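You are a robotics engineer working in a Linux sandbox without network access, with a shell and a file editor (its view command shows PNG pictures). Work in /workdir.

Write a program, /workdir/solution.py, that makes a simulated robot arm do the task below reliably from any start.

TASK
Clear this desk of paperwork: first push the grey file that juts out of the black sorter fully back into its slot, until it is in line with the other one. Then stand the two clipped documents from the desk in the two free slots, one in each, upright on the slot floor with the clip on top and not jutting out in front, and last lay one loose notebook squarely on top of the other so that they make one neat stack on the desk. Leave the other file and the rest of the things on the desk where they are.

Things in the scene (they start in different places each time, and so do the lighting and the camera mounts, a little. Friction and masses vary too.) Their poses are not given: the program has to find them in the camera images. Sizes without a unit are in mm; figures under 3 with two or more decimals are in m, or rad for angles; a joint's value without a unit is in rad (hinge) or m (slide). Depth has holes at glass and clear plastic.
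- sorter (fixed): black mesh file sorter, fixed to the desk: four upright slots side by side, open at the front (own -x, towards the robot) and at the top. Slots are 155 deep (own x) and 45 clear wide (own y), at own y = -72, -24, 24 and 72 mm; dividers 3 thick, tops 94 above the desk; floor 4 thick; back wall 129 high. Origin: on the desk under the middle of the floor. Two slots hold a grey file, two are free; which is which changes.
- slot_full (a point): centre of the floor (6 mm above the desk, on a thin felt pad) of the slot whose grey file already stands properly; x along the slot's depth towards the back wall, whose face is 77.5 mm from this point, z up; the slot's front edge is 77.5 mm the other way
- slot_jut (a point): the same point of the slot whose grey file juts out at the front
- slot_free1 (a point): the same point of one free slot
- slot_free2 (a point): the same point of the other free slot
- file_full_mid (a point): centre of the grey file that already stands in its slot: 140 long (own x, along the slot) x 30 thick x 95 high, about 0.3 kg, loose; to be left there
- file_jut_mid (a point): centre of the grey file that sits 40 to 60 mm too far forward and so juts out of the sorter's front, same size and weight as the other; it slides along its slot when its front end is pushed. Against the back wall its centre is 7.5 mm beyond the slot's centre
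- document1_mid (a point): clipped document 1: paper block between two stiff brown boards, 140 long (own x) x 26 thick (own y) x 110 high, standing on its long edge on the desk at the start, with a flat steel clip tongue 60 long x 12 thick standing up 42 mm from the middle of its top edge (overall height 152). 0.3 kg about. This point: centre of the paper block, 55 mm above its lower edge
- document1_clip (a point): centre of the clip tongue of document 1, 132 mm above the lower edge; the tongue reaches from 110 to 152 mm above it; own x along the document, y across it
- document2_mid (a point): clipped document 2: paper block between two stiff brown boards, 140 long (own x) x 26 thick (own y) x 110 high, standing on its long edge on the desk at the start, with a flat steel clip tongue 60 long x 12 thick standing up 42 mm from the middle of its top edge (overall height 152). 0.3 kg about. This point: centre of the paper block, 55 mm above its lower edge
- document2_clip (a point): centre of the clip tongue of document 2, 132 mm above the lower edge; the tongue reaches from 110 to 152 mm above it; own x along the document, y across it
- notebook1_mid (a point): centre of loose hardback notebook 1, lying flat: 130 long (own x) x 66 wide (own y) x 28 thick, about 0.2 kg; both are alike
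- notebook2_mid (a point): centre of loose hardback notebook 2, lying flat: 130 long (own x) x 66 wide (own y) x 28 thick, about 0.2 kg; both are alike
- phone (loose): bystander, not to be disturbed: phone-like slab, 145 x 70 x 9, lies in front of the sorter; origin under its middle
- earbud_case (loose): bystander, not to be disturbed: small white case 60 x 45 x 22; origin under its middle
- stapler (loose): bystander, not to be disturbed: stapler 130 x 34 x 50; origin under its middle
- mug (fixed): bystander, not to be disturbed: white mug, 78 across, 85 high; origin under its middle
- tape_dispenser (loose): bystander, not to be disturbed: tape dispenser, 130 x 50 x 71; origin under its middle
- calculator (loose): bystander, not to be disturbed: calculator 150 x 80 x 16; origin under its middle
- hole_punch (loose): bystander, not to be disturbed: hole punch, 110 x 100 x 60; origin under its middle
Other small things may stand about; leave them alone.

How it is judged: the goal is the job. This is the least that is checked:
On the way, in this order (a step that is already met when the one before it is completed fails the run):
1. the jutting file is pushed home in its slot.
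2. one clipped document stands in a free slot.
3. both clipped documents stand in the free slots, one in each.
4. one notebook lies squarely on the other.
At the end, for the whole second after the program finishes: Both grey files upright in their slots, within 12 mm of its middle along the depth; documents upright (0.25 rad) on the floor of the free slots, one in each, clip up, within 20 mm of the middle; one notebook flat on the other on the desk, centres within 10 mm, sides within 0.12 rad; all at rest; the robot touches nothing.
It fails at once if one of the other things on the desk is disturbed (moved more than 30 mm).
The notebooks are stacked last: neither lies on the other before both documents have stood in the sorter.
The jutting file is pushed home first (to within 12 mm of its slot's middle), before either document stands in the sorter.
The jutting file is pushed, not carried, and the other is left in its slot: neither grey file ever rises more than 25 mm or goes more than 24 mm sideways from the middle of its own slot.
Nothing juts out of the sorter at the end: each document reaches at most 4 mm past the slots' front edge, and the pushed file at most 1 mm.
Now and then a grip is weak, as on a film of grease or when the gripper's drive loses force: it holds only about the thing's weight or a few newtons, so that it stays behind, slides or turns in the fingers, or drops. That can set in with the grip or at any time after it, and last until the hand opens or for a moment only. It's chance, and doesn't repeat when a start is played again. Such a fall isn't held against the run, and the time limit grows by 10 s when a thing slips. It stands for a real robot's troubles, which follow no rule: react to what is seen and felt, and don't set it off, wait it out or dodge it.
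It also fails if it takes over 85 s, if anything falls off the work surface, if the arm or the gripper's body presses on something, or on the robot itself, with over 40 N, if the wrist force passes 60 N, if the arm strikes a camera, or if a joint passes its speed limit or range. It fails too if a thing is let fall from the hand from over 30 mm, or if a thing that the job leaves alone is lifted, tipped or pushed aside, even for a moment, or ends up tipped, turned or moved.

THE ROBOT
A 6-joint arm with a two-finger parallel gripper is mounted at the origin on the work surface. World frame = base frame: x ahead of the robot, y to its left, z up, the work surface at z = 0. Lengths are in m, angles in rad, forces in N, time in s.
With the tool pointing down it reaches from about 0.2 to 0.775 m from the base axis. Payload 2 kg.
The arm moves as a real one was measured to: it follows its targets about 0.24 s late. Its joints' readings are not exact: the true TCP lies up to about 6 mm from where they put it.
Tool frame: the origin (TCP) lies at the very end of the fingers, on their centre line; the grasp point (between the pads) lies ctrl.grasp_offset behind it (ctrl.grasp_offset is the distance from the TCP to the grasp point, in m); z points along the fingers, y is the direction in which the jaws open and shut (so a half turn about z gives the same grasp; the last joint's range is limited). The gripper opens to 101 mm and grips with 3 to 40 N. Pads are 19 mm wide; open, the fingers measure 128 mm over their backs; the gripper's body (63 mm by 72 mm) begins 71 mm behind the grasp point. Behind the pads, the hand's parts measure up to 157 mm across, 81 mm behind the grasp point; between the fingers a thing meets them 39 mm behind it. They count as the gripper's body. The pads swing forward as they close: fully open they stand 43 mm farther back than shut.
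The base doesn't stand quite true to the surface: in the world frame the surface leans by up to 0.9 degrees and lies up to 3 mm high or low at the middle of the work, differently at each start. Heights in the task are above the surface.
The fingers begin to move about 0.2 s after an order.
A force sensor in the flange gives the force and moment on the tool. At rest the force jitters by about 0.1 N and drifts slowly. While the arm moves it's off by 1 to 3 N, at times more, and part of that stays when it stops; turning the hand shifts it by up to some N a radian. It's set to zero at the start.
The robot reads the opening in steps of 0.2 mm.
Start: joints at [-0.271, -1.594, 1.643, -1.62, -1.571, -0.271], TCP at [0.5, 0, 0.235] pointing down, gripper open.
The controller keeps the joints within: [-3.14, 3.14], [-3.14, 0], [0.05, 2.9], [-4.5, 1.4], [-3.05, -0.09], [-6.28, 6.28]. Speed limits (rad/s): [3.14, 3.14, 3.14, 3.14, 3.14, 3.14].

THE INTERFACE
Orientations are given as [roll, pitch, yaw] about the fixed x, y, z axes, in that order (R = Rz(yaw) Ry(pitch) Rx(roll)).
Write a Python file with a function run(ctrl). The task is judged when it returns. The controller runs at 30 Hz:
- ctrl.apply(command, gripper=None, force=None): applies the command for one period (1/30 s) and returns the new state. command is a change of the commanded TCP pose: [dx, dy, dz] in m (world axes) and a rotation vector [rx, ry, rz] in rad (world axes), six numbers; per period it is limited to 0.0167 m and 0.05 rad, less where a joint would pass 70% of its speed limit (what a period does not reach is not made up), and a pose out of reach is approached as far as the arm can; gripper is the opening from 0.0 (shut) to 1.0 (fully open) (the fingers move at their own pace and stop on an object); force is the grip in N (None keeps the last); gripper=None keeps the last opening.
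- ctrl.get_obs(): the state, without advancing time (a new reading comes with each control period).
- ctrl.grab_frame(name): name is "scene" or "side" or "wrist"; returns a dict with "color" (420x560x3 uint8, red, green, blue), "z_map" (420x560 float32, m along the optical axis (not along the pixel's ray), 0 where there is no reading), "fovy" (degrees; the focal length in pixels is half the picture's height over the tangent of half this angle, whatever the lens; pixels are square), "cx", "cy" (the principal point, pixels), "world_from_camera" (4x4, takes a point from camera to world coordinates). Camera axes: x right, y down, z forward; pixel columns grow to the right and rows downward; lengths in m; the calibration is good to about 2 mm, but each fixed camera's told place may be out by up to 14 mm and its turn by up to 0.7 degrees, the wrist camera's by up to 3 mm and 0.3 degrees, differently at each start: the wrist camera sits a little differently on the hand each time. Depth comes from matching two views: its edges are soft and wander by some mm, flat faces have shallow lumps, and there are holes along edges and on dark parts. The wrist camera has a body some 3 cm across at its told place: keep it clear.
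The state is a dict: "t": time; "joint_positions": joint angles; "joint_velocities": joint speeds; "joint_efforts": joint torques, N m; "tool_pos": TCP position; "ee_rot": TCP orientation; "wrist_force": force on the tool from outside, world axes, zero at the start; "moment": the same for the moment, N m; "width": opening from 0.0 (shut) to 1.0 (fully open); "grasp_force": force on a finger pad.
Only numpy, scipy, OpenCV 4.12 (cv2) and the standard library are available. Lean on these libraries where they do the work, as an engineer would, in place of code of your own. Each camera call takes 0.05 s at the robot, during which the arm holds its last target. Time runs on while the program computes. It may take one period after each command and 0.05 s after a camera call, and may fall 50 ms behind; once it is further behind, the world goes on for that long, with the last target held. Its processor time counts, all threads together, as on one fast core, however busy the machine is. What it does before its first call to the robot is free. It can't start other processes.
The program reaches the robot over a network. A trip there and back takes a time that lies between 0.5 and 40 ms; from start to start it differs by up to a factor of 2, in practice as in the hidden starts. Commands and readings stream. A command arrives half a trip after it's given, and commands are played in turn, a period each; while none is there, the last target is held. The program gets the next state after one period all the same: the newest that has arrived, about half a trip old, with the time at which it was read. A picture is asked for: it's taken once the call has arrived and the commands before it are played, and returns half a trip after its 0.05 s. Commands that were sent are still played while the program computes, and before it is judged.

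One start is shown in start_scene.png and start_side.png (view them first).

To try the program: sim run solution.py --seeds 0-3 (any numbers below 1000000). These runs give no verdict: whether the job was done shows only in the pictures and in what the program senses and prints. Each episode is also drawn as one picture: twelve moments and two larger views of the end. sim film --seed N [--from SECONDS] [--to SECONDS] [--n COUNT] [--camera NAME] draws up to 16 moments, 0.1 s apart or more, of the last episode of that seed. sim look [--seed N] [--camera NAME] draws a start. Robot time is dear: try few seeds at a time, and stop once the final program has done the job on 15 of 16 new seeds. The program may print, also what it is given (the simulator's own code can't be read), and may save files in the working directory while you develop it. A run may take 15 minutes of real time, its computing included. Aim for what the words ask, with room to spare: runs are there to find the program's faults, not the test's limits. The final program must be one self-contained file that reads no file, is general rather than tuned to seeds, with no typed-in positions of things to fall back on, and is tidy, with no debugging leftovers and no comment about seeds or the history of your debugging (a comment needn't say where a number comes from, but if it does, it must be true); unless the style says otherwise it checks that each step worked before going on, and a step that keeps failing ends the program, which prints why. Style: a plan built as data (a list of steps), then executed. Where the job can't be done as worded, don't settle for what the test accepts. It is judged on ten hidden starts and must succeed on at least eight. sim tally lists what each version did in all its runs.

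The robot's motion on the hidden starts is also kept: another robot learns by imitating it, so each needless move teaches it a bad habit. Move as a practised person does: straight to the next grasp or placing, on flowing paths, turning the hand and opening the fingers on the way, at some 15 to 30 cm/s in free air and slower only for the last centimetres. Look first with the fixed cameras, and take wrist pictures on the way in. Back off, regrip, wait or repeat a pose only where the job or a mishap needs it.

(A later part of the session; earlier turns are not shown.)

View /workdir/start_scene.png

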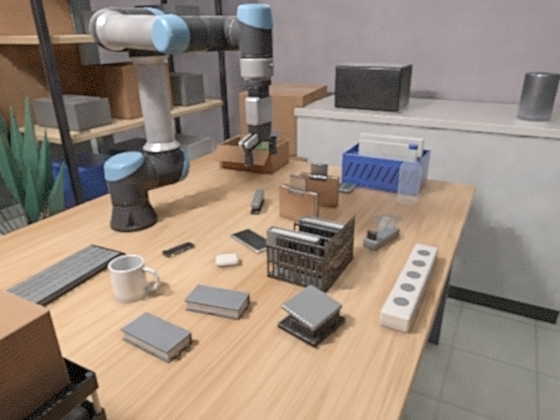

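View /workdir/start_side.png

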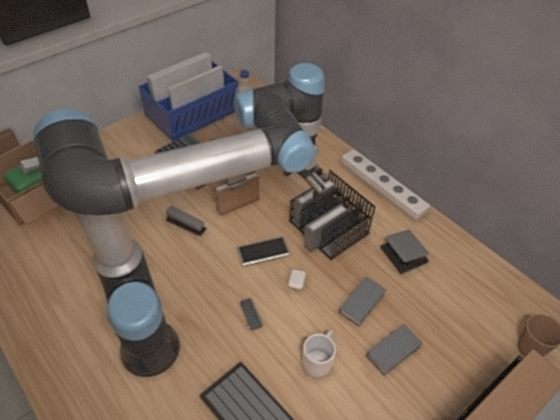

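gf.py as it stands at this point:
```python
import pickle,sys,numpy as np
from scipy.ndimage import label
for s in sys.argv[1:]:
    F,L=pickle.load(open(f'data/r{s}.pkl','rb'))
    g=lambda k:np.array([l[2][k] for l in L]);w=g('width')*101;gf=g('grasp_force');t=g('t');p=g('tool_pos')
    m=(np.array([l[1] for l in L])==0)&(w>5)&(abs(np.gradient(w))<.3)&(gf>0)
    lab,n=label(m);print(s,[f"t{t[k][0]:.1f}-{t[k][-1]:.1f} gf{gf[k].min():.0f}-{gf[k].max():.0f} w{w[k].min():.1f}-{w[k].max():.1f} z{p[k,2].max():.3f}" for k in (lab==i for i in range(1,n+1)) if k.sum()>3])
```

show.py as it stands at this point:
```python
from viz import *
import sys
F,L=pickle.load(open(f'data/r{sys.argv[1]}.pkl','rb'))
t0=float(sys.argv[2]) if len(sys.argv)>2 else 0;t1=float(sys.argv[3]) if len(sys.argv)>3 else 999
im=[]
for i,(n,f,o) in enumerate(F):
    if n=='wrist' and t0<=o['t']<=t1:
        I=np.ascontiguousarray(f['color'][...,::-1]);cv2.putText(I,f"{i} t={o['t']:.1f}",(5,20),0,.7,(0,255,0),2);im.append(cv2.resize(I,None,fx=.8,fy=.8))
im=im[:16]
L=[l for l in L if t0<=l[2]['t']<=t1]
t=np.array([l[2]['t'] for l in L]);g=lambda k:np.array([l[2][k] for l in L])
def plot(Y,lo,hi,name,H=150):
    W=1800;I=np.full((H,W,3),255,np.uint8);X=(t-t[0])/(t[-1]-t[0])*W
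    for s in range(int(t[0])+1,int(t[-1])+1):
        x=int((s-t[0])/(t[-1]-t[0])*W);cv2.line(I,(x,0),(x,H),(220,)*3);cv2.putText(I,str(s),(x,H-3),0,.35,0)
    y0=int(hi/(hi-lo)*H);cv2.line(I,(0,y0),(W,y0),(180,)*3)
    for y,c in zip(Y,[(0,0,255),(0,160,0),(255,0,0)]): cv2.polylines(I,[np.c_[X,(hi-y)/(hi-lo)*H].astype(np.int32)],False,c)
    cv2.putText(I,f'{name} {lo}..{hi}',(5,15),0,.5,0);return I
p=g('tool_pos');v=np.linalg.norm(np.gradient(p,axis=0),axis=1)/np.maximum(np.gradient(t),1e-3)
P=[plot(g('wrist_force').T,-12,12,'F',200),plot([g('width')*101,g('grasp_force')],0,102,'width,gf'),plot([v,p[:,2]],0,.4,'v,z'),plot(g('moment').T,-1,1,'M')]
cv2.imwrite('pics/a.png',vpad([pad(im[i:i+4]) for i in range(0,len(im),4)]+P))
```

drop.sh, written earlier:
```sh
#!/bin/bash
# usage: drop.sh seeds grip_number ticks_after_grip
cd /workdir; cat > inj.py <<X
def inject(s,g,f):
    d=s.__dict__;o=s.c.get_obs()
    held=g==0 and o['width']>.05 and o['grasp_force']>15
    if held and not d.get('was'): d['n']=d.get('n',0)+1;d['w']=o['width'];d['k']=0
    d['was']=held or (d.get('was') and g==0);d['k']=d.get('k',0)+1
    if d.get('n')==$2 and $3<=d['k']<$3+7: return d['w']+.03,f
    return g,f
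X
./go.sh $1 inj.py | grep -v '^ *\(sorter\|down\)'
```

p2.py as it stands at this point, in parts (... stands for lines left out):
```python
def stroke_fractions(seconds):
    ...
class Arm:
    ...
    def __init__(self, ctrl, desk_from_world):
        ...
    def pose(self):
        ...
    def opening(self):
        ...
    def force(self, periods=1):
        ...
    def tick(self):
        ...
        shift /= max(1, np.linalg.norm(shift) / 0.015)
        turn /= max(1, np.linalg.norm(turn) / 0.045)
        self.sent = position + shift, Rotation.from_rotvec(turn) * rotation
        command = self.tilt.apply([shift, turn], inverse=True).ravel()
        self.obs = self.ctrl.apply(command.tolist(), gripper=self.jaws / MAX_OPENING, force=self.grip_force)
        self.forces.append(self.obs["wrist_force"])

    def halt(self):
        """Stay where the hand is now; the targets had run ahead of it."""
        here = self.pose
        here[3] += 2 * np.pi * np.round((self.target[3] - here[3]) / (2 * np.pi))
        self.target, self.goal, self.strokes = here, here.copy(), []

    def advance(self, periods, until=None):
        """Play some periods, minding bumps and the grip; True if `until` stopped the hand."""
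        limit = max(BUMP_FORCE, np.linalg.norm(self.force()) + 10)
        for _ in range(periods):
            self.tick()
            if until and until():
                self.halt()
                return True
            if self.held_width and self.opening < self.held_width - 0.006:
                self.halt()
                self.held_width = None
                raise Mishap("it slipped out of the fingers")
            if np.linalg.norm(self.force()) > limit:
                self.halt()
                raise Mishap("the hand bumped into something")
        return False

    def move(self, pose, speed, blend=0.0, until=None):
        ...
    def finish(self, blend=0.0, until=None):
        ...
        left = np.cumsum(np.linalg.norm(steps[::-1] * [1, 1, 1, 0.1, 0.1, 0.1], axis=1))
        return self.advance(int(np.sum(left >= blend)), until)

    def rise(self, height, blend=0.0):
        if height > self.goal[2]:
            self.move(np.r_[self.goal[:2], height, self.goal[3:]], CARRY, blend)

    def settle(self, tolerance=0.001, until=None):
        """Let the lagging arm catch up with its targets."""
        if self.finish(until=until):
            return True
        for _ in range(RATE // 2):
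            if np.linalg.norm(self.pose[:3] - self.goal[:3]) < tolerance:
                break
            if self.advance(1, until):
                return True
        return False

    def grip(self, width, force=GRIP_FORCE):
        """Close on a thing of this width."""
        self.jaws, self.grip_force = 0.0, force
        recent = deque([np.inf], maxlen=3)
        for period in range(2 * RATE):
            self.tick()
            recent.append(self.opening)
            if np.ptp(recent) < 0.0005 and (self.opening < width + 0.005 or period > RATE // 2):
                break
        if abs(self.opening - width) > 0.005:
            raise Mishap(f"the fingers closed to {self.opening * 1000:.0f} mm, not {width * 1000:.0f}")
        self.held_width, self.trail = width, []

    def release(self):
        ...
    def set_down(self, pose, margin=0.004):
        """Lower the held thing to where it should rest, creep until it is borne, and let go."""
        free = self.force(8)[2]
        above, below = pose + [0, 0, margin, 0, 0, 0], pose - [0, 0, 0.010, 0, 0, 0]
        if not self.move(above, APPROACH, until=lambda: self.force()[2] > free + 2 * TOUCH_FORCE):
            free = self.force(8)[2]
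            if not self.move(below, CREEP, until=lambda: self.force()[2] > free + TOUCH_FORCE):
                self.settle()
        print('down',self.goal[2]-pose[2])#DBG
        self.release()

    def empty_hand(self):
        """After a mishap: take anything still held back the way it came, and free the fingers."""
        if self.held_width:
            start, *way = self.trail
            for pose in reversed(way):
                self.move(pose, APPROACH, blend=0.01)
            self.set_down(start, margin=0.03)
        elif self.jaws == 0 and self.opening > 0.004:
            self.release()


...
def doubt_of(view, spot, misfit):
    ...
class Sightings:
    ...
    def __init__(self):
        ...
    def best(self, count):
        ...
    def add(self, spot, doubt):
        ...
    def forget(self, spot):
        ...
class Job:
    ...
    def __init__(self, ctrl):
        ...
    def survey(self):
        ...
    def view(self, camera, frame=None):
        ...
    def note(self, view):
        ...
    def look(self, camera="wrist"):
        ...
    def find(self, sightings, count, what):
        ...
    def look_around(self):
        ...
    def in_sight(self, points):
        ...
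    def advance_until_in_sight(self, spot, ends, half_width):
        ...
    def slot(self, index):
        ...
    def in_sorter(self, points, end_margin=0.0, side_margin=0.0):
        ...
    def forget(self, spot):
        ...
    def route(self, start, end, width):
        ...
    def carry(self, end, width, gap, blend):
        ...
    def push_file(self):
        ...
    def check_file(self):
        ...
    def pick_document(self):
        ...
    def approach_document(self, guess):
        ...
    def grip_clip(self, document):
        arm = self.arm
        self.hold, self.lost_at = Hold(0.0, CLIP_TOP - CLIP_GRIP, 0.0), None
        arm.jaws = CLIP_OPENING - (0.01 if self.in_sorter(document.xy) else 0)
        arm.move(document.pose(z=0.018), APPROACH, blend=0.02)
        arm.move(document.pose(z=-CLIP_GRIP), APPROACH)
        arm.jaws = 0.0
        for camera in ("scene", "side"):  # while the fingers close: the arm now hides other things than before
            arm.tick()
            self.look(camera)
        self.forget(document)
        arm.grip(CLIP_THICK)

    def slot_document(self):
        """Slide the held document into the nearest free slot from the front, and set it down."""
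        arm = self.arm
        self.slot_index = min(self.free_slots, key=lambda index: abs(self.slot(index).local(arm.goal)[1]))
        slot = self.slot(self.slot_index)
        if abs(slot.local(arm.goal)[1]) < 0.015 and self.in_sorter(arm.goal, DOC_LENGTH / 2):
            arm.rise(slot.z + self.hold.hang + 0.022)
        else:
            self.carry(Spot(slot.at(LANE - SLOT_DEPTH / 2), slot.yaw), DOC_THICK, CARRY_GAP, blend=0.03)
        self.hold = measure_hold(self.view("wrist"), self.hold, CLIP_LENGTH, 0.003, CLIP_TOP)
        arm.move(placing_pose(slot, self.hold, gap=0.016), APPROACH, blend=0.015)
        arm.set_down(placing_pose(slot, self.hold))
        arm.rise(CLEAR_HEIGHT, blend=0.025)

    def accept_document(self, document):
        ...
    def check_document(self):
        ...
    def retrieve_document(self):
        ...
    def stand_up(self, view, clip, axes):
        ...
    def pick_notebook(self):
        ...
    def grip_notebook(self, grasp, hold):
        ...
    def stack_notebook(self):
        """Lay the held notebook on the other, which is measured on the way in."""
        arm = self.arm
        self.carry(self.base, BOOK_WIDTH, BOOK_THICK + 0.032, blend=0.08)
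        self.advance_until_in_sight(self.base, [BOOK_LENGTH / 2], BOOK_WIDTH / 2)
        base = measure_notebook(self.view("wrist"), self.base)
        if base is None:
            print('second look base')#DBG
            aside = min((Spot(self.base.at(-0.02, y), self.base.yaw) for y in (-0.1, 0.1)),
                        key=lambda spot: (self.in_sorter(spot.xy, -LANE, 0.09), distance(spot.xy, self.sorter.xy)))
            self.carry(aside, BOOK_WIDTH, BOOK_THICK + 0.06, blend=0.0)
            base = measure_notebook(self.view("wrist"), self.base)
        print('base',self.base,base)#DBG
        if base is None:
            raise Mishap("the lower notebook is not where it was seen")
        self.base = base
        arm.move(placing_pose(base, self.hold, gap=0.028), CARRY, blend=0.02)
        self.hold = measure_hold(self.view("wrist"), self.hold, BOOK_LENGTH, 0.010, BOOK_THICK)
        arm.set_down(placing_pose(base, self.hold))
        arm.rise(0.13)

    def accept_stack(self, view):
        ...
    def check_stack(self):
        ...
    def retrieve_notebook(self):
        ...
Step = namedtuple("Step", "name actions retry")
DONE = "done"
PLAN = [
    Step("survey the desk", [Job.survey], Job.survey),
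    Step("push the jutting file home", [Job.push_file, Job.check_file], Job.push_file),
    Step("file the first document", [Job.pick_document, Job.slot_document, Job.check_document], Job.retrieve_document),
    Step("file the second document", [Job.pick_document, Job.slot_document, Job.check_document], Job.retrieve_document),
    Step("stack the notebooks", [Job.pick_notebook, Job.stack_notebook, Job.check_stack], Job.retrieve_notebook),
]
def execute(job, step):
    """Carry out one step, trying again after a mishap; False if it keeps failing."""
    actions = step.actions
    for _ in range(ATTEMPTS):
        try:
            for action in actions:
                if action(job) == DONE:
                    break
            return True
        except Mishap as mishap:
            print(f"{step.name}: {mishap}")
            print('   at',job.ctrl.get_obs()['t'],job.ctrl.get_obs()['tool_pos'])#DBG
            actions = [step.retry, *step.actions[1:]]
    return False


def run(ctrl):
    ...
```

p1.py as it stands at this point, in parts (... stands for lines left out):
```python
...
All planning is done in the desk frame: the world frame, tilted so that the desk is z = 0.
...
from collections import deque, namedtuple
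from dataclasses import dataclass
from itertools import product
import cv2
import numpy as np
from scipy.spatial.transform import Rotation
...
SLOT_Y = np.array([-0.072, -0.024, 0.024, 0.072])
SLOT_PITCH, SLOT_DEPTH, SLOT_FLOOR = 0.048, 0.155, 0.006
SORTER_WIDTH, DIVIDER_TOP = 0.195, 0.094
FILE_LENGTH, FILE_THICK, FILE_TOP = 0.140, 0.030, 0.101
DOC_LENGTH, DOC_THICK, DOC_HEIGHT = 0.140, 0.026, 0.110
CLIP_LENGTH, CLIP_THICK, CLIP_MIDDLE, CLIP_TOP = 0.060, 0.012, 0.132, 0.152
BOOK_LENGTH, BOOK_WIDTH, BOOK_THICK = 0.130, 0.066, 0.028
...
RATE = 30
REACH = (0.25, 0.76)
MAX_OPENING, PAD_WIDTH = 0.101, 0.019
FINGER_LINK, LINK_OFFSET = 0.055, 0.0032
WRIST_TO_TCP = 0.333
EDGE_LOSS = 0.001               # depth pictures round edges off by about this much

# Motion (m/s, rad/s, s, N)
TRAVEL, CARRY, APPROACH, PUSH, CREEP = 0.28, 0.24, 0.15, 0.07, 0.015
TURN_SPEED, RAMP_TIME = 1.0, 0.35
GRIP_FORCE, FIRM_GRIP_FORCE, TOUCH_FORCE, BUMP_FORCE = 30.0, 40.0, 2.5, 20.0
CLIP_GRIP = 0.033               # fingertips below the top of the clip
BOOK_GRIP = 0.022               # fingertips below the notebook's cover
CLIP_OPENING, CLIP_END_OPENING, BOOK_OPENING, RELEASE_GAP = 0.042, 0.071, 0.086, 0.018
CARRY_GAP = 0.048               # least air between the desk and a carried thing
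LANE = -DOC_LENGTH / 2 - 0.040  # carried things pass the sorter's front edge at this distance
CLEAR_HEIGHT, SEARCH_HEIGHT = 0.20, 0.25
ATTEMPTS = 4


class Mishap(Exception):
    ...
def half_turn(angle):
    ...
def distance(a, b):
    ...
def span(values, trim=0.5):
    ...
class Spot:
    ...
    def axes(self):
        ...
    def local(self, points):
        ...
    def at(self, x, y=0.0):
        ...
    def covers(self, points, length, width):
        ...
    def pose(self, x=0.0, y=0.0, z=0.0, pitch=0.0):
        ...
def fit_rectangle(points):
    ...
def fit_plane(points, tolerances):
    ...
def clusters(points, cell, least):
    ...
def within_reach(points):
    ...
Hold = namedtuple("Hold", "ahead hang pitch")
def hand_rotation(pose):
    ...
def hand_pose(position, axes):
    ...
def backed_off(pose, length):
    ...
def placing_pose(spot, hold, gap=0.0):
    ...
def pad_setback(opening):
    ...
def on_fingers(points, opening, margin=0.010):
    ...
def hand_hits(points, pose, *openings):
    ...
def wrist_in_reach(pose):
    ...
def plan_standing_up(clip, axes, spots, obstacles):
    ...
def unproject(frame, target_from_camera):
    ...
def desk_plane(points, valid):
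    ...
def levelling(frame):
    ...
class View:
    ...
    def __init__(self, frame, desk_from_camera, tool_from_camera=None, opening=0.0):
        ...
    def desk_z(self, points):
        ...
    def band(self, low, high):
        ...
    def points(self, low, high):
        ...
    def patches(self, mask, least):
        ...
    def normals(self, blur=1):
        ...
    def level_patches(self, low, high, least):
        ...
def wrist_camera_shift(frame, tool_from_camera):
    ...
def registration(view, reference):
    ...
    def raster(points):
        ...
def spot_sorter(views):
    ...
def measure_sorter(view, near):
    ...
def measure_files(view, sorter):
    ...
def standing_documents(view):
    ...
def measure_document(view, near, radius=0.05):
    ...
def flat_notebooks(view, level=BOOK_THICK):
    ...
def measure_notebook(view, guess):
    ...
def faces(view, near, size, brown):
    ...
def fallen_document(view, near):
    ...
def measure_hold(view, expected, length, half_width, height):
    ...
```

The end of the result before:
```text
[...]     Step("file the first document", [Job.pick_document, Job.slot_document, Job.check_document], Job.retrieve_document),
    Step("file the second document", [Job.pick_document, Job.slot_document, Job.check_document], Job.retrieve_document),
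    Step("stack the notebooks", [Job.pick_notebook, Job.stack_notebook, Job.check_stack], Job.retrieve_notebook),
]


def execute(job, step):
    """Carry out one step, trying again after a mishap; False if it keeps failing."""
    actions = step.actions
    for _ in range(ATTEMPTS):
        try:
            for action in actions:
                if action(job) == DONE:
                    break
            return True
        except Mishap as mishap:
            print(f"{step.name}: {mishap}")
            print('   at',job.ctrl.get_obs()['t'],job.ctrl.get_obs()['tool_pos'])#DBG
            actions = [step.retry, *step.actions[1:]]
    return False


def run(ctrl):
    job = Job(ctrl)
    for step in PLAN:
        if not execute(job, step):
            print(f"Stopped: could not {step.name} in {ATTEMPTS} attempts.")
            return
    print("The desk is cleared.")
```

```bash
cd /workdir; python3 - <<'E'
def rep(s,a,b):
    assert s.count(a)==1,(s.count(a),a);return s.replace(a,b)
s=open('p2.py').read()
s=rep(s,'''    def halt(self):
        """Stay where the hand is now; the targets had run ahead of it."""
        here = self.pose
''','''    def halt(self, lowest=-np.inf):
        """Stay where the hand is now; the targets had run ahead of it."""
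        here = self.pose
        here[2] = max(here[2], lowest)
''')
s=rep(s,'''                self.halt()
                self.held_width = None''','''                self.halt(lowest=self.target[2])
                self.held_width = None''')
a=s.index('    def settle(');b=s.index('    def grip(self')
s=s[:a]+'''    def settle(self, tolerance=0.001):
        """Let the lagging arm catch up with its targets."""
        self.finish()
        for _ in range(RATE // 2):
            if np.linalg.norm(self.pose[:3] - self.goal[:3]) < tolerance:
                break
            self.advance(1)

'''+s[b:]
s=rep(s,'''BOOK_WIDTH / 2)
        base = measure_notebook(self.view("wrist"), self.base)
''','''BOOK_WIDTH / 2)
        view = self.view("wrist")
        self.hold = measure_hold(view, self.hold, BOOK_LENGTH, 0.010, BOOK_THICK)
        base = measure_notebook(view, self.base)
''')
s=rep(s,'''        arm.move(placing_pose(base, self.hold, gap=0.028), CARRY, blend=0.02)
        self.hold = measure_hold(self.view("wrist"), self.hold, BOOK_LENGTH, 0.010, BOOK_THICK)
        arm.set_down(placing_pose(base, self.hold))
''','''        pose = placing_pose(base, self.hold)
        arm.move(np.r_[pose[:2], max(pose[2] + 0.025, arm.goal[2]), pose[3:]], CARRY, blend=0.02)
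        arm.set_down(pose)
''')
s=rep(s,'''        for camera in ("scene", "side"):  # while the fingers close: the arm now hides other things than before
''','''        # While the fingers close, look at the parts of the desk that the arm hid before.
        for camera in ("scene", "side"):
''')
open('p2.py','w').write(s)
s=open('p1.py').read()
s=rep(s,"CARRY_GAP = 0.048","CARRY_GAP = 0.055")
open('p1.py','w').write(s)
E
f='^ *\(hold\|book\)\|drawn\|1 run'
./drop.sh 14 1 72 | grep -v "$f"; ./drop.sh 7 1 28| grep -v "$f"; ./drop.sh 9 3 27| grep -v "$f"
```

```text
seed 14: ran (33.67 s, 0.3 s of it while the program computed)
  peaks (forces smoothed over 0.04 s; joint_speed as a share of its limit): {'wrist_N': 14.99, 'joint_speed': 0.19}
  printed:
    doc <0.5942,-0.2424 a-0.170 z0.1520> <0.5976,-0.2473 a-0.173 z0.1523>
    file the first document: it slipped out of the fingers
       at 7.725 [ 0.5987 -0.2467  0.1568]
    placed [-0.     -0.0004  0.1524 -0.0193]
    doc <0.4674,-0.3873 a-0.078 z0.1520> <0.4706,-0.3935 a-0.176 z0.1541>
    placed [ 0.0007  0.0006  0.1522 -0.0026]
    base <0.4936,0.4060 a-0.004 z0.0264> <0.4930,0.4051 a0.011 z0.0257>
    top [0.0002 0.0013] -0.00830129187325207 0.02735391074060165 0.003928296785635554
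    The desk is cleared.
seed 7: ran (45.68 s, 0.34 s of it while the program computed)
  peaks (forces smoothed over 0.04 s; joint_speed as a share of its limit): {'wrist_N': 14.77, 'joint_speed': 0.55}
  printed:
    doc <0.4794,-0.2455 a0.130 z0.1520> <0.4792,-0.2496 a0.092 z0.1524>
    file the first document: it slipped out of the fingers
       at 8.8083 [ 0.4555 -0.1203  0.1723]
    standup [0.4664 0.0025 0.0261] [-0.2116  0.9773 -0.0017] [ 0.4668 -0.0138  0.0105 -1.1686 -0.7688 -0.2689] [ 0.4777 -0.2337  0.1164 -1.4788  0.7854  0.    ]
    doc <0.4792,-0.2496 a0.092 z0.1524> <0.4790,-0.2473 a0.103 z0.1527>
    placed [-0.0017  0.0001  0.1522  0.0048]
    doc <0.4930,-0.4035 a-0.185 z0.1520> <0.4933,-0.4039 a-0.170 z0.1528>
    placed [-0.0001 -0.0003  0.1519  0.0081]
    base <0.4616,0.4032 a-0.058 z0.0271> <0.4616,0.4032 a-0.078 z0.0265>
    top [-0.0005  0.001 ] -0.010862441766547992 0.027607086941755028 0.0033320679652819596
    The desk is cleared.
seed 9: ran (39.37 s, 0.23 s of it while the program computed)
  peaks (forces smoothed over 0.04 s; joint_speed as a share of its limit): {'wrist_N': 11.51, 'joint_speed': 0.27}
  printed:
    doc <0.5138,-0.2357 a0.040 z0.1520> <0.5146,-0.2411 a0.004 z0.1526>
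    placed [-0.0006 -0.0003  0.1524 -0.0036]
    doc <0.5419,-0.3945 a0.188 z0.1520> <0.5441,-0.3971 a0.171 z0.1535>
    placed [-0.0001 -0.0001  0.152  -0.0043]
    base <0.5584,0.4079 a0.039 z0.0271> <0.5581,0.4071 a0.034 z0.0270>
    stack the notebooks: it slipped out of the fingers
       at 25.1 [0.553  0.3822 0.0502]
    stack the notebooks: the lost notebook is not found lying on its cover
       at 30.125 [0.6231 0.3826 0.2472]
    stack the notebooks: the lost notebook is not found lying on its cover
       at 34.05 [0.623  0.3826 0.2472]
    stack the notebooks: the lost notebook is not found lying on its cover
       at 37.975 [0.6231 0.3826 0.2472]
    Stopped: could not stack the notebooks in 4 attempts.
```

```bash
cd /workdir; python3 gf.py 14 7 9; python3 show.py 9 22 31
```

View /workdir/pics/a.png

```text
14 ['t7.1-7.6 gf6-28 w11.3-11.7 z0.144', 't10.9-15.2 gf27-29 w11.3-11.3 z0.175', 't19.7-24.6 gf27-34 w10.9-11.3 z0.174', 't28.4-31.0 gf30-35 w65.0-65.2 z0.053']
7 ['t7.4-8.3 gf27-28 w11.3-11.3 z0.167', 't14.0-19.9 gf43-44 w59.1-59.1 z0.245', 't23.9-27.9 gf26-27 w11.3-11.3 z0.173', 't31.8-36.8 gf27-29 w11.3-11.3 z0.174', 't40.5-43.0 gf30-35 w65.0-65.2 z0.058']
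9 ['t6.9-10.8 gf27-28 w11.3-11.3 z0.174', 't15.0-19.9 gf28-29 w11.3-11.3 z0.174', 't23.7-24.5 gf30-35 w65.0-65.2 z0.044']
```

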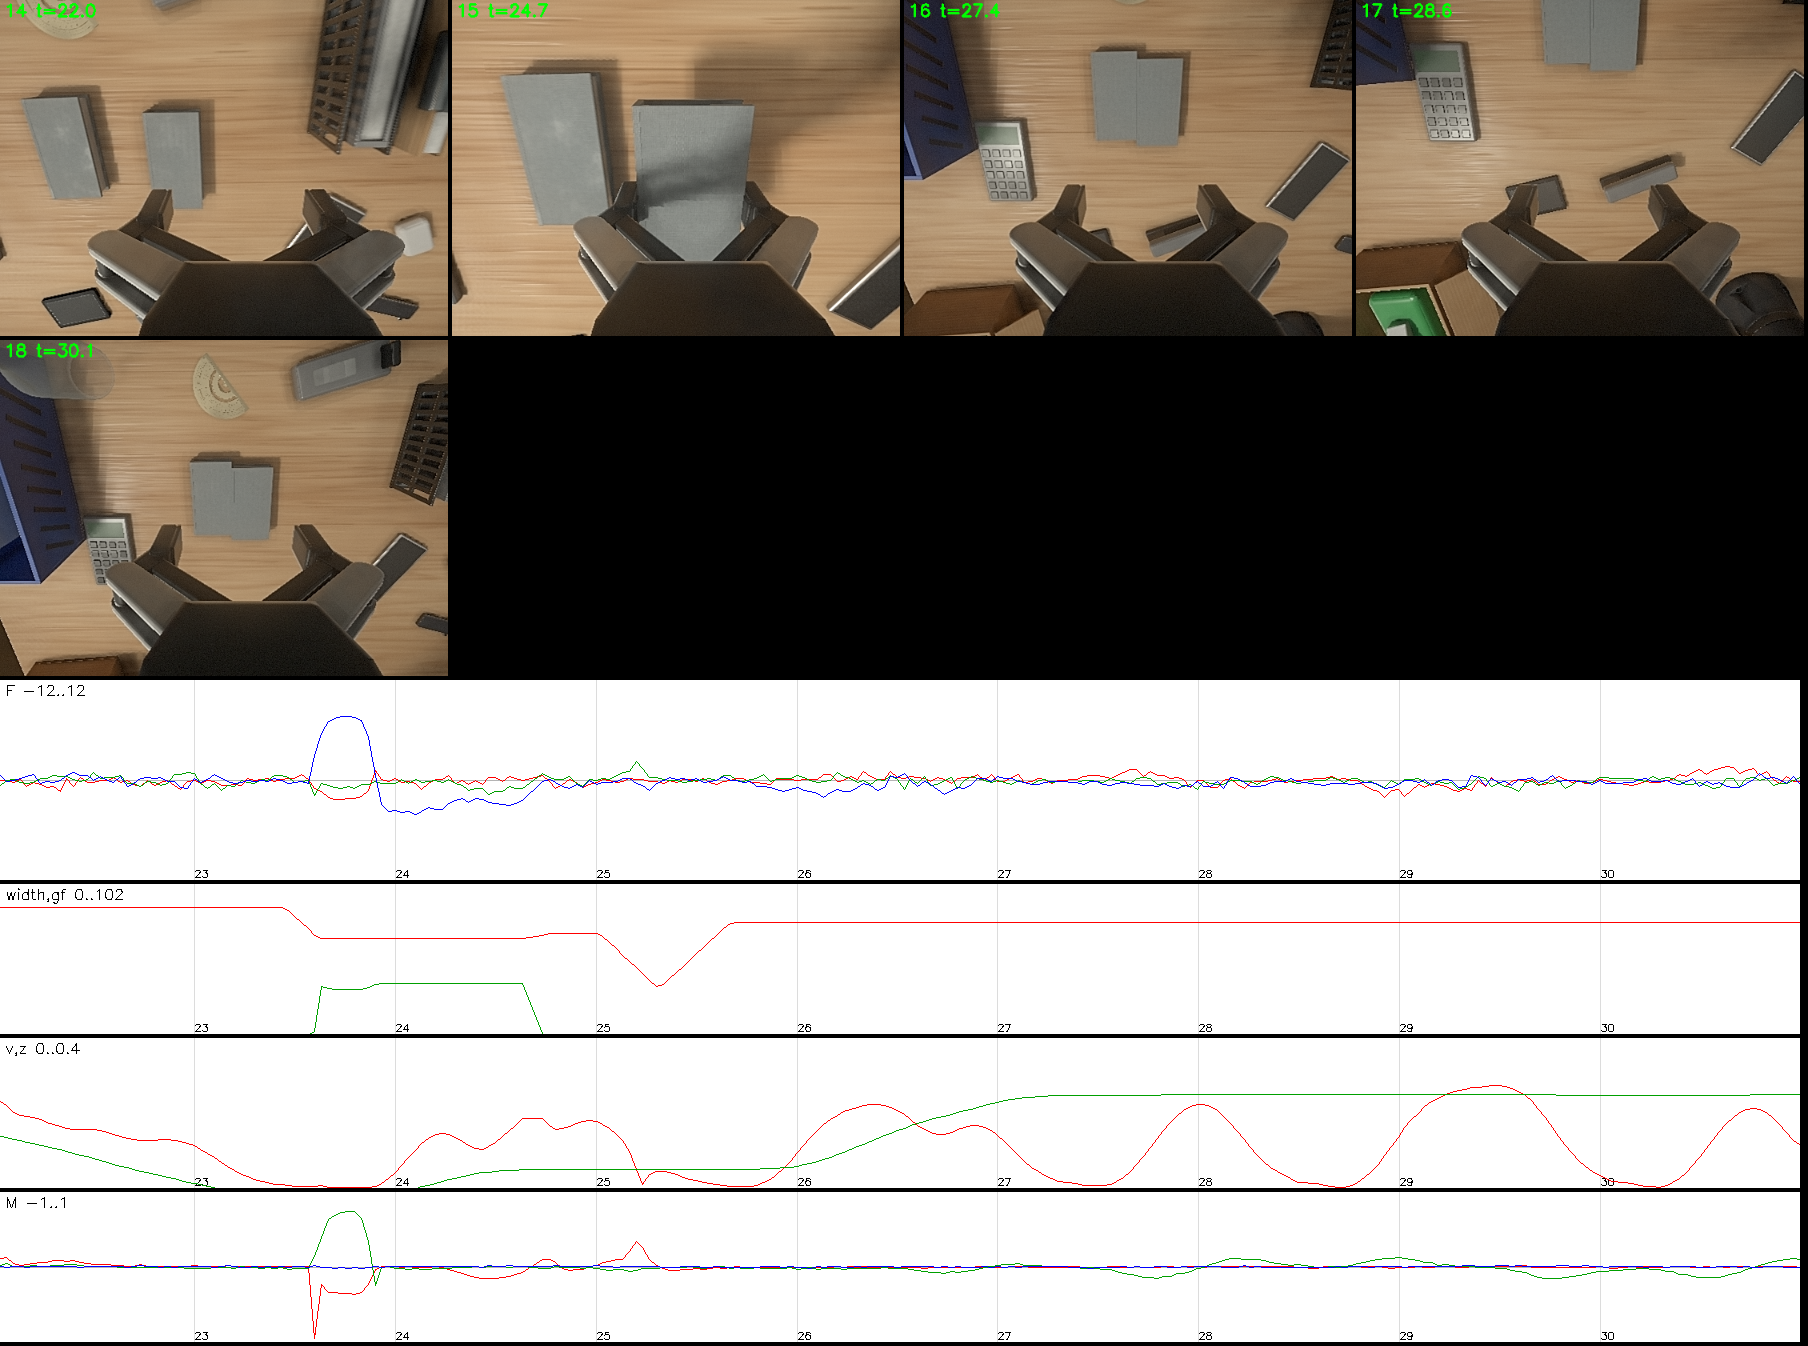

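```bash
cd /workdir; f='^ *\(book\)\|drawn\|1 run'
./drop.sh 4 1 66 | grep -v "$f"; ./drop.sh 9 3 34| grep -v "$f"; python3 show.py 9 24; cp pics/a.png pics/b.png; python3 show.py 4 7 20; python3 -c "
import cv2,numpy as np
cv2.imwrite('pics/a.png',np.vstack([cv2.imread('pics/a.png')[:680,:1800],cv2.imread('pics/b.png')[:680,:1800]]))"
```

View /workdir/pics/a.png

```text
seed 4: ran (38.78 s, 0.37 s of it while the program computed)
  peaks (forces smoothed over 0.04 s; joint_speed as a share of its limit): {'wrist_N': 53.28, 'joint_speed': 0.17}
  printed:
    doc <0.4568,0.2565 a-0.012 z0.1520> <0.4565,0.2589 a-0.055 z0.1512>
    hold [-0.0002 -0.0015  0.119   0.0084] [0.    0.119 0.   ]
    file the first document: the hand bumped into something
       at 9.8917 [0.5729 0.0418 0.1517]
    file the first document: the hand bumped into something
       at 9.925 [0.5782 0.0414 0.1517]
    file the first document: the hand bumped into something
       at 9.9583 [0.583  0.041  0.1519]
    hold [-0.0002 -0.0013  0.1188  0.0072] [0.    0.119 0.   ]
    placed [-0.0007 -0.0001  0.153  -0.0026]
    doc <0.4805,0.4133 a0.144 z0.1520> <0.4807,0.4134 a0.129 z0.1513>
    hold [ 0.0005 -0.0008  0.1198  0.0083] [0.    0.119 0.   ]
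    placed [0.0005 0.0005 0.1536 0.0142]
    hold [-0.0006 -0.0005 -0.008  -0.0012] [ 0.     -0.0075  0.    ]
    base <0.5095,-0.4060 a-0.126 z0.0293> <0.5070,-0.4061 a-0.126 z0.0307>
    top [-0.0001  0.0003] -0.0010448912536927257 0.028151054611668988 0.0032671606997423663
    The desk is cleared.
seed 9: stopped at 25.51 s: the force at the wrist passed 60 N (25.51 s, 0.19 s of it while the program computed)
  peaks (forces smoothed over 0.04 s; joint_speed as a share of its limit): {'wrist_N': 61.71, 'joint_speed': 0.19}
  printed:
    doc <0.5138,-0.2357 a0.040 z0.1520> <0.5146,-0.2413 a0.005 z0.1525>
    hold [-0.0006 -0.0011  0.119   0.0036] [0.    0.119 0.   ]
    placed [ 0.0004 -0.0004  0.1524  0.001 ]
    doc <0.5414,-0.3949 a0.168 z0.1520> <0.5443,-0.3977 a0.179 z0.1533>
    hold [-0.0002 -0.0008  0.1192  0.0041] [0.    0.119 0.   ]
    placed [ 0.      0.0001  0.1521 -0.0108]
    hold [-0.0016 -0.0016 -0.007   0.0018] [ 0.     -0.0075  0.    ]
    base <0.5585,0.4076 a0.041 z0.0271> <0.5580,0.4072 a0.026 z0.0270>
    stack the notebooks: it slipped out of the fingers
       at 25.4167 [0.5549 0.402  0.0422]
```

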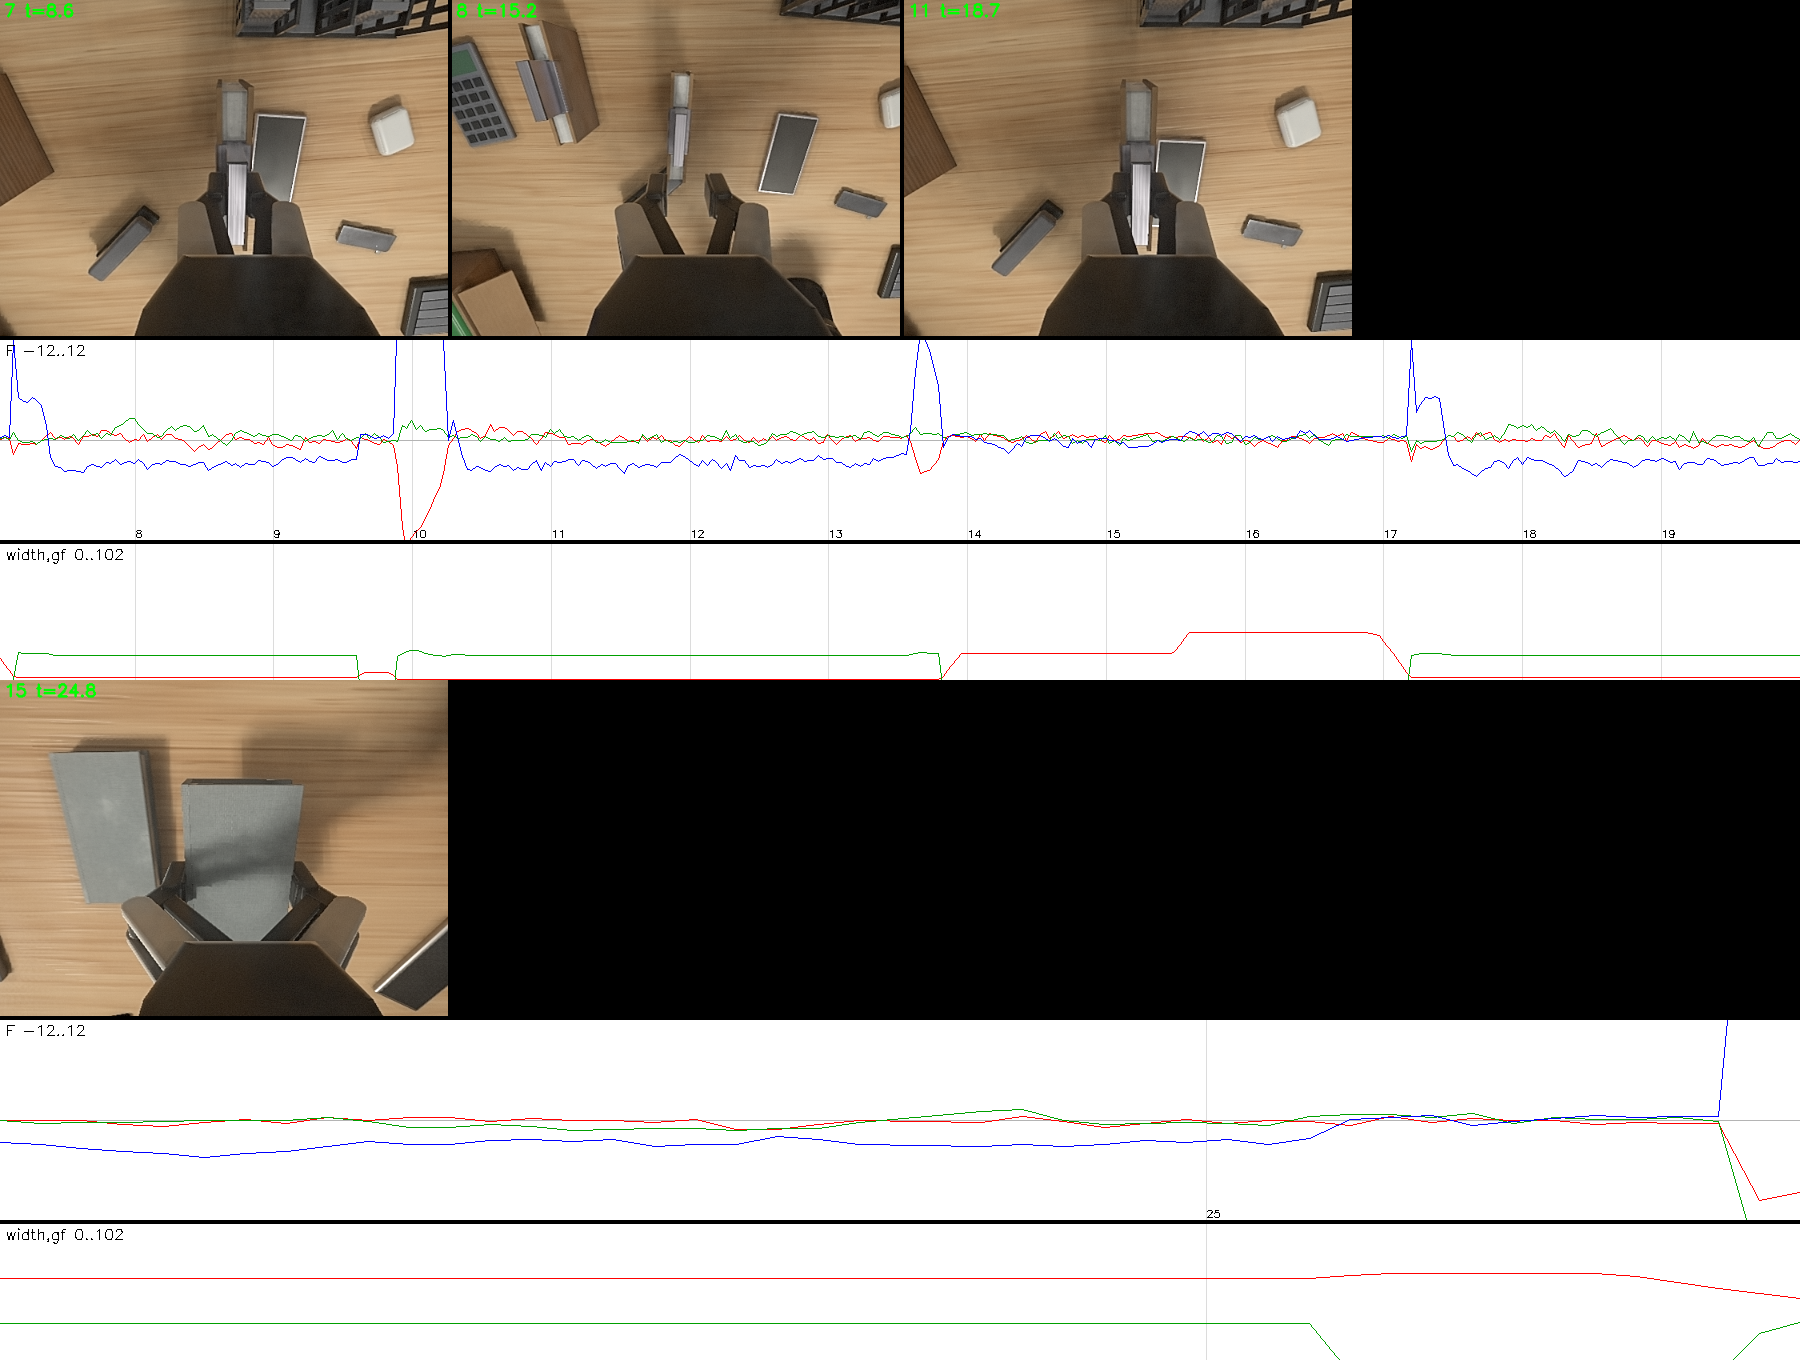

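```bash
cd /workdir; python3 - <<'E'
def rep(s,a,b):
    assert s.count(a)==1,(s.count(a),a);return s.replace(a,b)
s=open('p2.py').read()
a=s.index('    def halt(');b=s.index('    def move(')
s=s[:a]+'''    def halt(self):
        """Stay where the hand is now; the targets had run ahead of it."""
        here = self.pose
        here[3] += 2 * np.pi * np.round((self.target[3] - here[3]) / (2 * np.pi))
        self.target, self.goal, self.strokes = here, here.copy(), []

    def recoil(self, shift):
        """Break off the motion and draw back a little at once."""
        self.halt()
        self.target[:3] += shift
        self.goal = self.target.copy()
        for _ in range(RATE // 3):
            self.tick()
        if self.held_width and self.opening < self.held_width - 0.006:
            self.held_width = None

    def advance(self, periods, until=None):
        """Play some periods, minding bumps and the grip; True if `until` stopped the hand."""
        limit = max(BUMP_FORCE, np.linalg.norm(self.force()) + 8)
        for _ in range(periods):
            self.tick()
            if self.held_width and (self.obs["grasp_force"] < 0.5 or self.opening < self.held_width - 0.006):
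                self.recoil([0, 0, 0.025])
                raise Mishap("the fingers lost their grip")
            if until and until():
                self.halt()
                return True
            force = self.force()
            if np.linalg.norm(force) > limit:
                self.recoil(0.008 * force / np.linalg.norm(force))
                raise Mishap("the hand bumped into something")
        return False

    def touch_test(self, force):
        """A test for the held thing being borne by this much more than it is now."""
        free = self.force(8)[2]
        return lambda: self.force()[2] > free + force

'''+s[b:]
a=s.index('        free = self.force(8)[2]\n        above');b=s.index("        print('down'")
s=s[:a]+'''        above, below = pose + [0, 0, margin, 0, 0, 0], pose - [0, 0, 0.010, 0, 0, 0]
        if not (self.move(above, LOWER, until=self.touch_test(2 * TOUCH_FORCE))
                or self.move(below, CREEP, until=self.touch_test(TOUCH_FORCE))):
            self.settle()
'''+s[b:]
s=rep(s,'''        self.hold = measure_hold(self.view("wrist"), self.hold, CLIP_LENGTH, 0.003, CLIP_TOP)
        arm.move(placing_pose(slot, self.hold, gap=0.016), APPROACH, blend=0.015)
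        arm.set_down(''','''        for _ in range(ATTEMPTS):
            self.hold = measure_hold(self.view("wrist"), self.hold, CLIP_LENGTH, 0.003, CLIP_TOP)
            dragging = arm.touch_test(2 * TOUCH_FORCE)
            if not arm.move(placing_pose(slot, self.hold, gap=0.016), APPROACH, blend=0.015, until=dragging):
                break
            print('dragging')#DBG
            arm.recoil([0, 0, 0.018])
        else:
            raise Mishap("the document keeps dragging on the slot's floor")
        arm.set_down(''')
s=rep(s,"        elif self.jaws == 0 and self.opening > 0.004:","        elif self.jaws == 0 and self.opening > 0.004:")
open('p2.py','w').write(s)
s=open('p1.py').read()
s=rep(s,"= 30.0, 40.0, 2.5, 20.0","= 20.0, 40.0, 2.5, 15.0")
s=rep(s,"APPROACH, PUSH, CREEP = 0.28, 0.24, 0.15, 0.07","APPROACH, LOWER, PUSH, CREEP = 0.28, 0.24, 0.15, 0.10, 0.07")
open('p1.py','w').write(s)
E
sed -i "s/>15/>12/" drop.sh
f='^ *\(book\)\|drawn\|1 run'
./drop.sh 4 1 66 | grep -v "$f"; ./drop.sh 9 3 34| grep -v "$f";./drop.sh 5 1 56 | grep -v "$f"; python3 gf.py 4 9 5
```

```text
seed 4: ran (33.15 s, 0.37 s of it while the program computed)
  peaks (forces smoothed over 0.04 s; joint_speed as a share of its limit): {'wrist_N': 16.36, 'joint_speed': 0.17}
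  printed:
    doc <0.4569,0.2572 a-0.029 z0.1520> <0.4566,0.2587 a-0.030 z0.1512>
    hold [-0.     -0.0011  0.1189  0.0074] [0.    0.119 0.   ]
    file the first document: the fingers lost their grip
       at 9.9333 [0.5364 0.0447 0.1755]
    placed [-0.0994  0.0012  0.1506 -0.0169]
    hold [-0.0001  0.0093  0.1185 -0.0617] [0.    0.119 0.   ]
    placed [ 0.0002 -0.0001  0.153   0.0004]
    doc <0.4806,0.4133 a0.133 z0.1520> <0.4805,0.4134 a0.152 z0.1515>
    hold [ 0.0006 -0.0005  0.12    0.0073] [0.    0.119 0.   ]
    placed [ 0.0005  0.0002  0.1535 -0.008 ]
    hold [-0.0006 -0.0006 -0.0082 -0.0004] [ 0.     -0.0075  0.    ]
    base <0.5092,-0.4059 a-0.128 z0.0293> <0.5070,-0.4056 a-0.138 z0.0307>
    top [-0.0004  0.0004] 0.005869836623450142 0.02813717341532404 0.0027883010564800914
    The desk is cleared.
seed 9: ran (34.46 s, 0.28 s of it while the program computed)
  peaks (forces smoothed over 0.04 s; joint_speed as a share of its limit): {'wrist_N': 12.43, 'joint_speed': 0.19}
  printed:
    doc <0.5138,-0.2357 a0.040 z0.1520> <0.5148,-0.2416 a0.030 z0.1526>
    hold [-0.0006 -0.0011  0.119   0.0034] [0.    0.119 0.   ]
    placed [-0.0003 -0.      0.1523 -0.0045]
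    doc <0.5415,-0.3931 a0.195 z0.1520> <0.5444,-0.3968 a0.154 z0.1534>
    hold [-0.0006 -0.0009  0.1193  0.0021] [0.    0.119 0.   ]
    placed [-0.0004 -0.0001  0.1521  0.0021]
    hold [-0.0015 -0.0016 -0.0072  0.0022] [ 0.     -0.0075  0.    ]
    base <0.5583,0.4077 a0.023 z0.0271> <0.5581,0.4070 a0.033 z0.0270>
    stack the notebooks: the fingers lost their grip
       at 25.4917 [0.5528 0.3781 0.0681]
    top [-0.0043 -0.0225] -0.0002857579004756361 0.02757010795270302 0.003902119566030926
    regrasp [0.5546 0.3849 0.0191 0.0337 0.0019 0.0011] 0.0 0.022
    hold [-0.0007 -0.0008 -0.0073  0.0006] [ 0.     -0.0075  0.    ]
    base <0.5581,0.4070 a0.033 z0.0270> <0.5585,0.4075 a0.033 z0.0269>
    top [-0.0001  0.0005] -0.0032438411947407486 0.02770793557590135 0.0036550023659499553
    The desk is cleared.
seed 5: ran (36.13 s, 0.27 s of it while the program computed)
  peaks (forces smoothed over 0.04 s; joint_speed as a share of its limit): {'wrist_N': 16.2, 'joint_speed': 0.19}
  printed:
    doc <0.5478,0.2637 a0.138 z0.1520> <0.5516,0.2632 a0.087 z0.1514>
    hold [-0.001  -0.0018  0.1199  0.0055] [0.    0.119 0.   ]
    file the first document: the fingers lost their grip
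       at 9.3 [0.4865 0.0548 0.1852]
    placed [-0.1341  0.0008  0.1517  0.0198]
    hold [ 0.0005 -0.0149  0.1187  0.1014] [0.    0.119 0.   ]
    placed [-0.0003 -0.0002  0.1517  0.0034]
    doc <0.5436,-0.4092 a0.181 z0.1520> <0.5451,-0.4120 a0.148 z0.1531>
    hold [-0.0005 -0.0012  0.1193  0.0048] [0.    0.119 0.   ]
    placed [-0.0004  0.0001  0.152   0.0005]
    hold [-0.0013 -0.0013 -0.0073 -0.0018] [ 0.     -0.0075  0.    ]
    base <0.5091,0.4031 a-0.203 z0.0275> <0.5077,0.4026 a-0.203 z0.0267>
    top [0.0001 0.0007] 0.00010026801504076088 0.027620551059915132 0.004101043209594257
    The desk is cleared.
4 ['t7.2-9.4 gf18-19 w11.5-11.5 z0.173', 't12.9-15.3 gf19-20 w11.5-11.5 z0.144', 't19.3-24.2 gf18-19 w11.5-11.5 z0.173', 't27.7-30.5 gf21-24 w65.4-65.6 z0.049']
9 ['t6.9-10.9 gf19-20 w11.5-11.5 z0.174', 't15.0-20.0 gf18-20 w11.5-11.5 z0.174', 't23.8-24.9 gf20-24 w65.4-65.4 z0.050', 't29.9-31.8 gf20-24 w65.4-65.4 z0.045']
5 ['t6.8-8.7 gf18-20 w11.5-11.5 z0.173', 't12.4-15.2 gf18-19 w11.5-11.5 z0.142', 't19.9-24.6 gf18-20 w11.5-11.5 z0.168', 't28.3-33.5 gf21-24 w65.4-65.6 z0.054']
```

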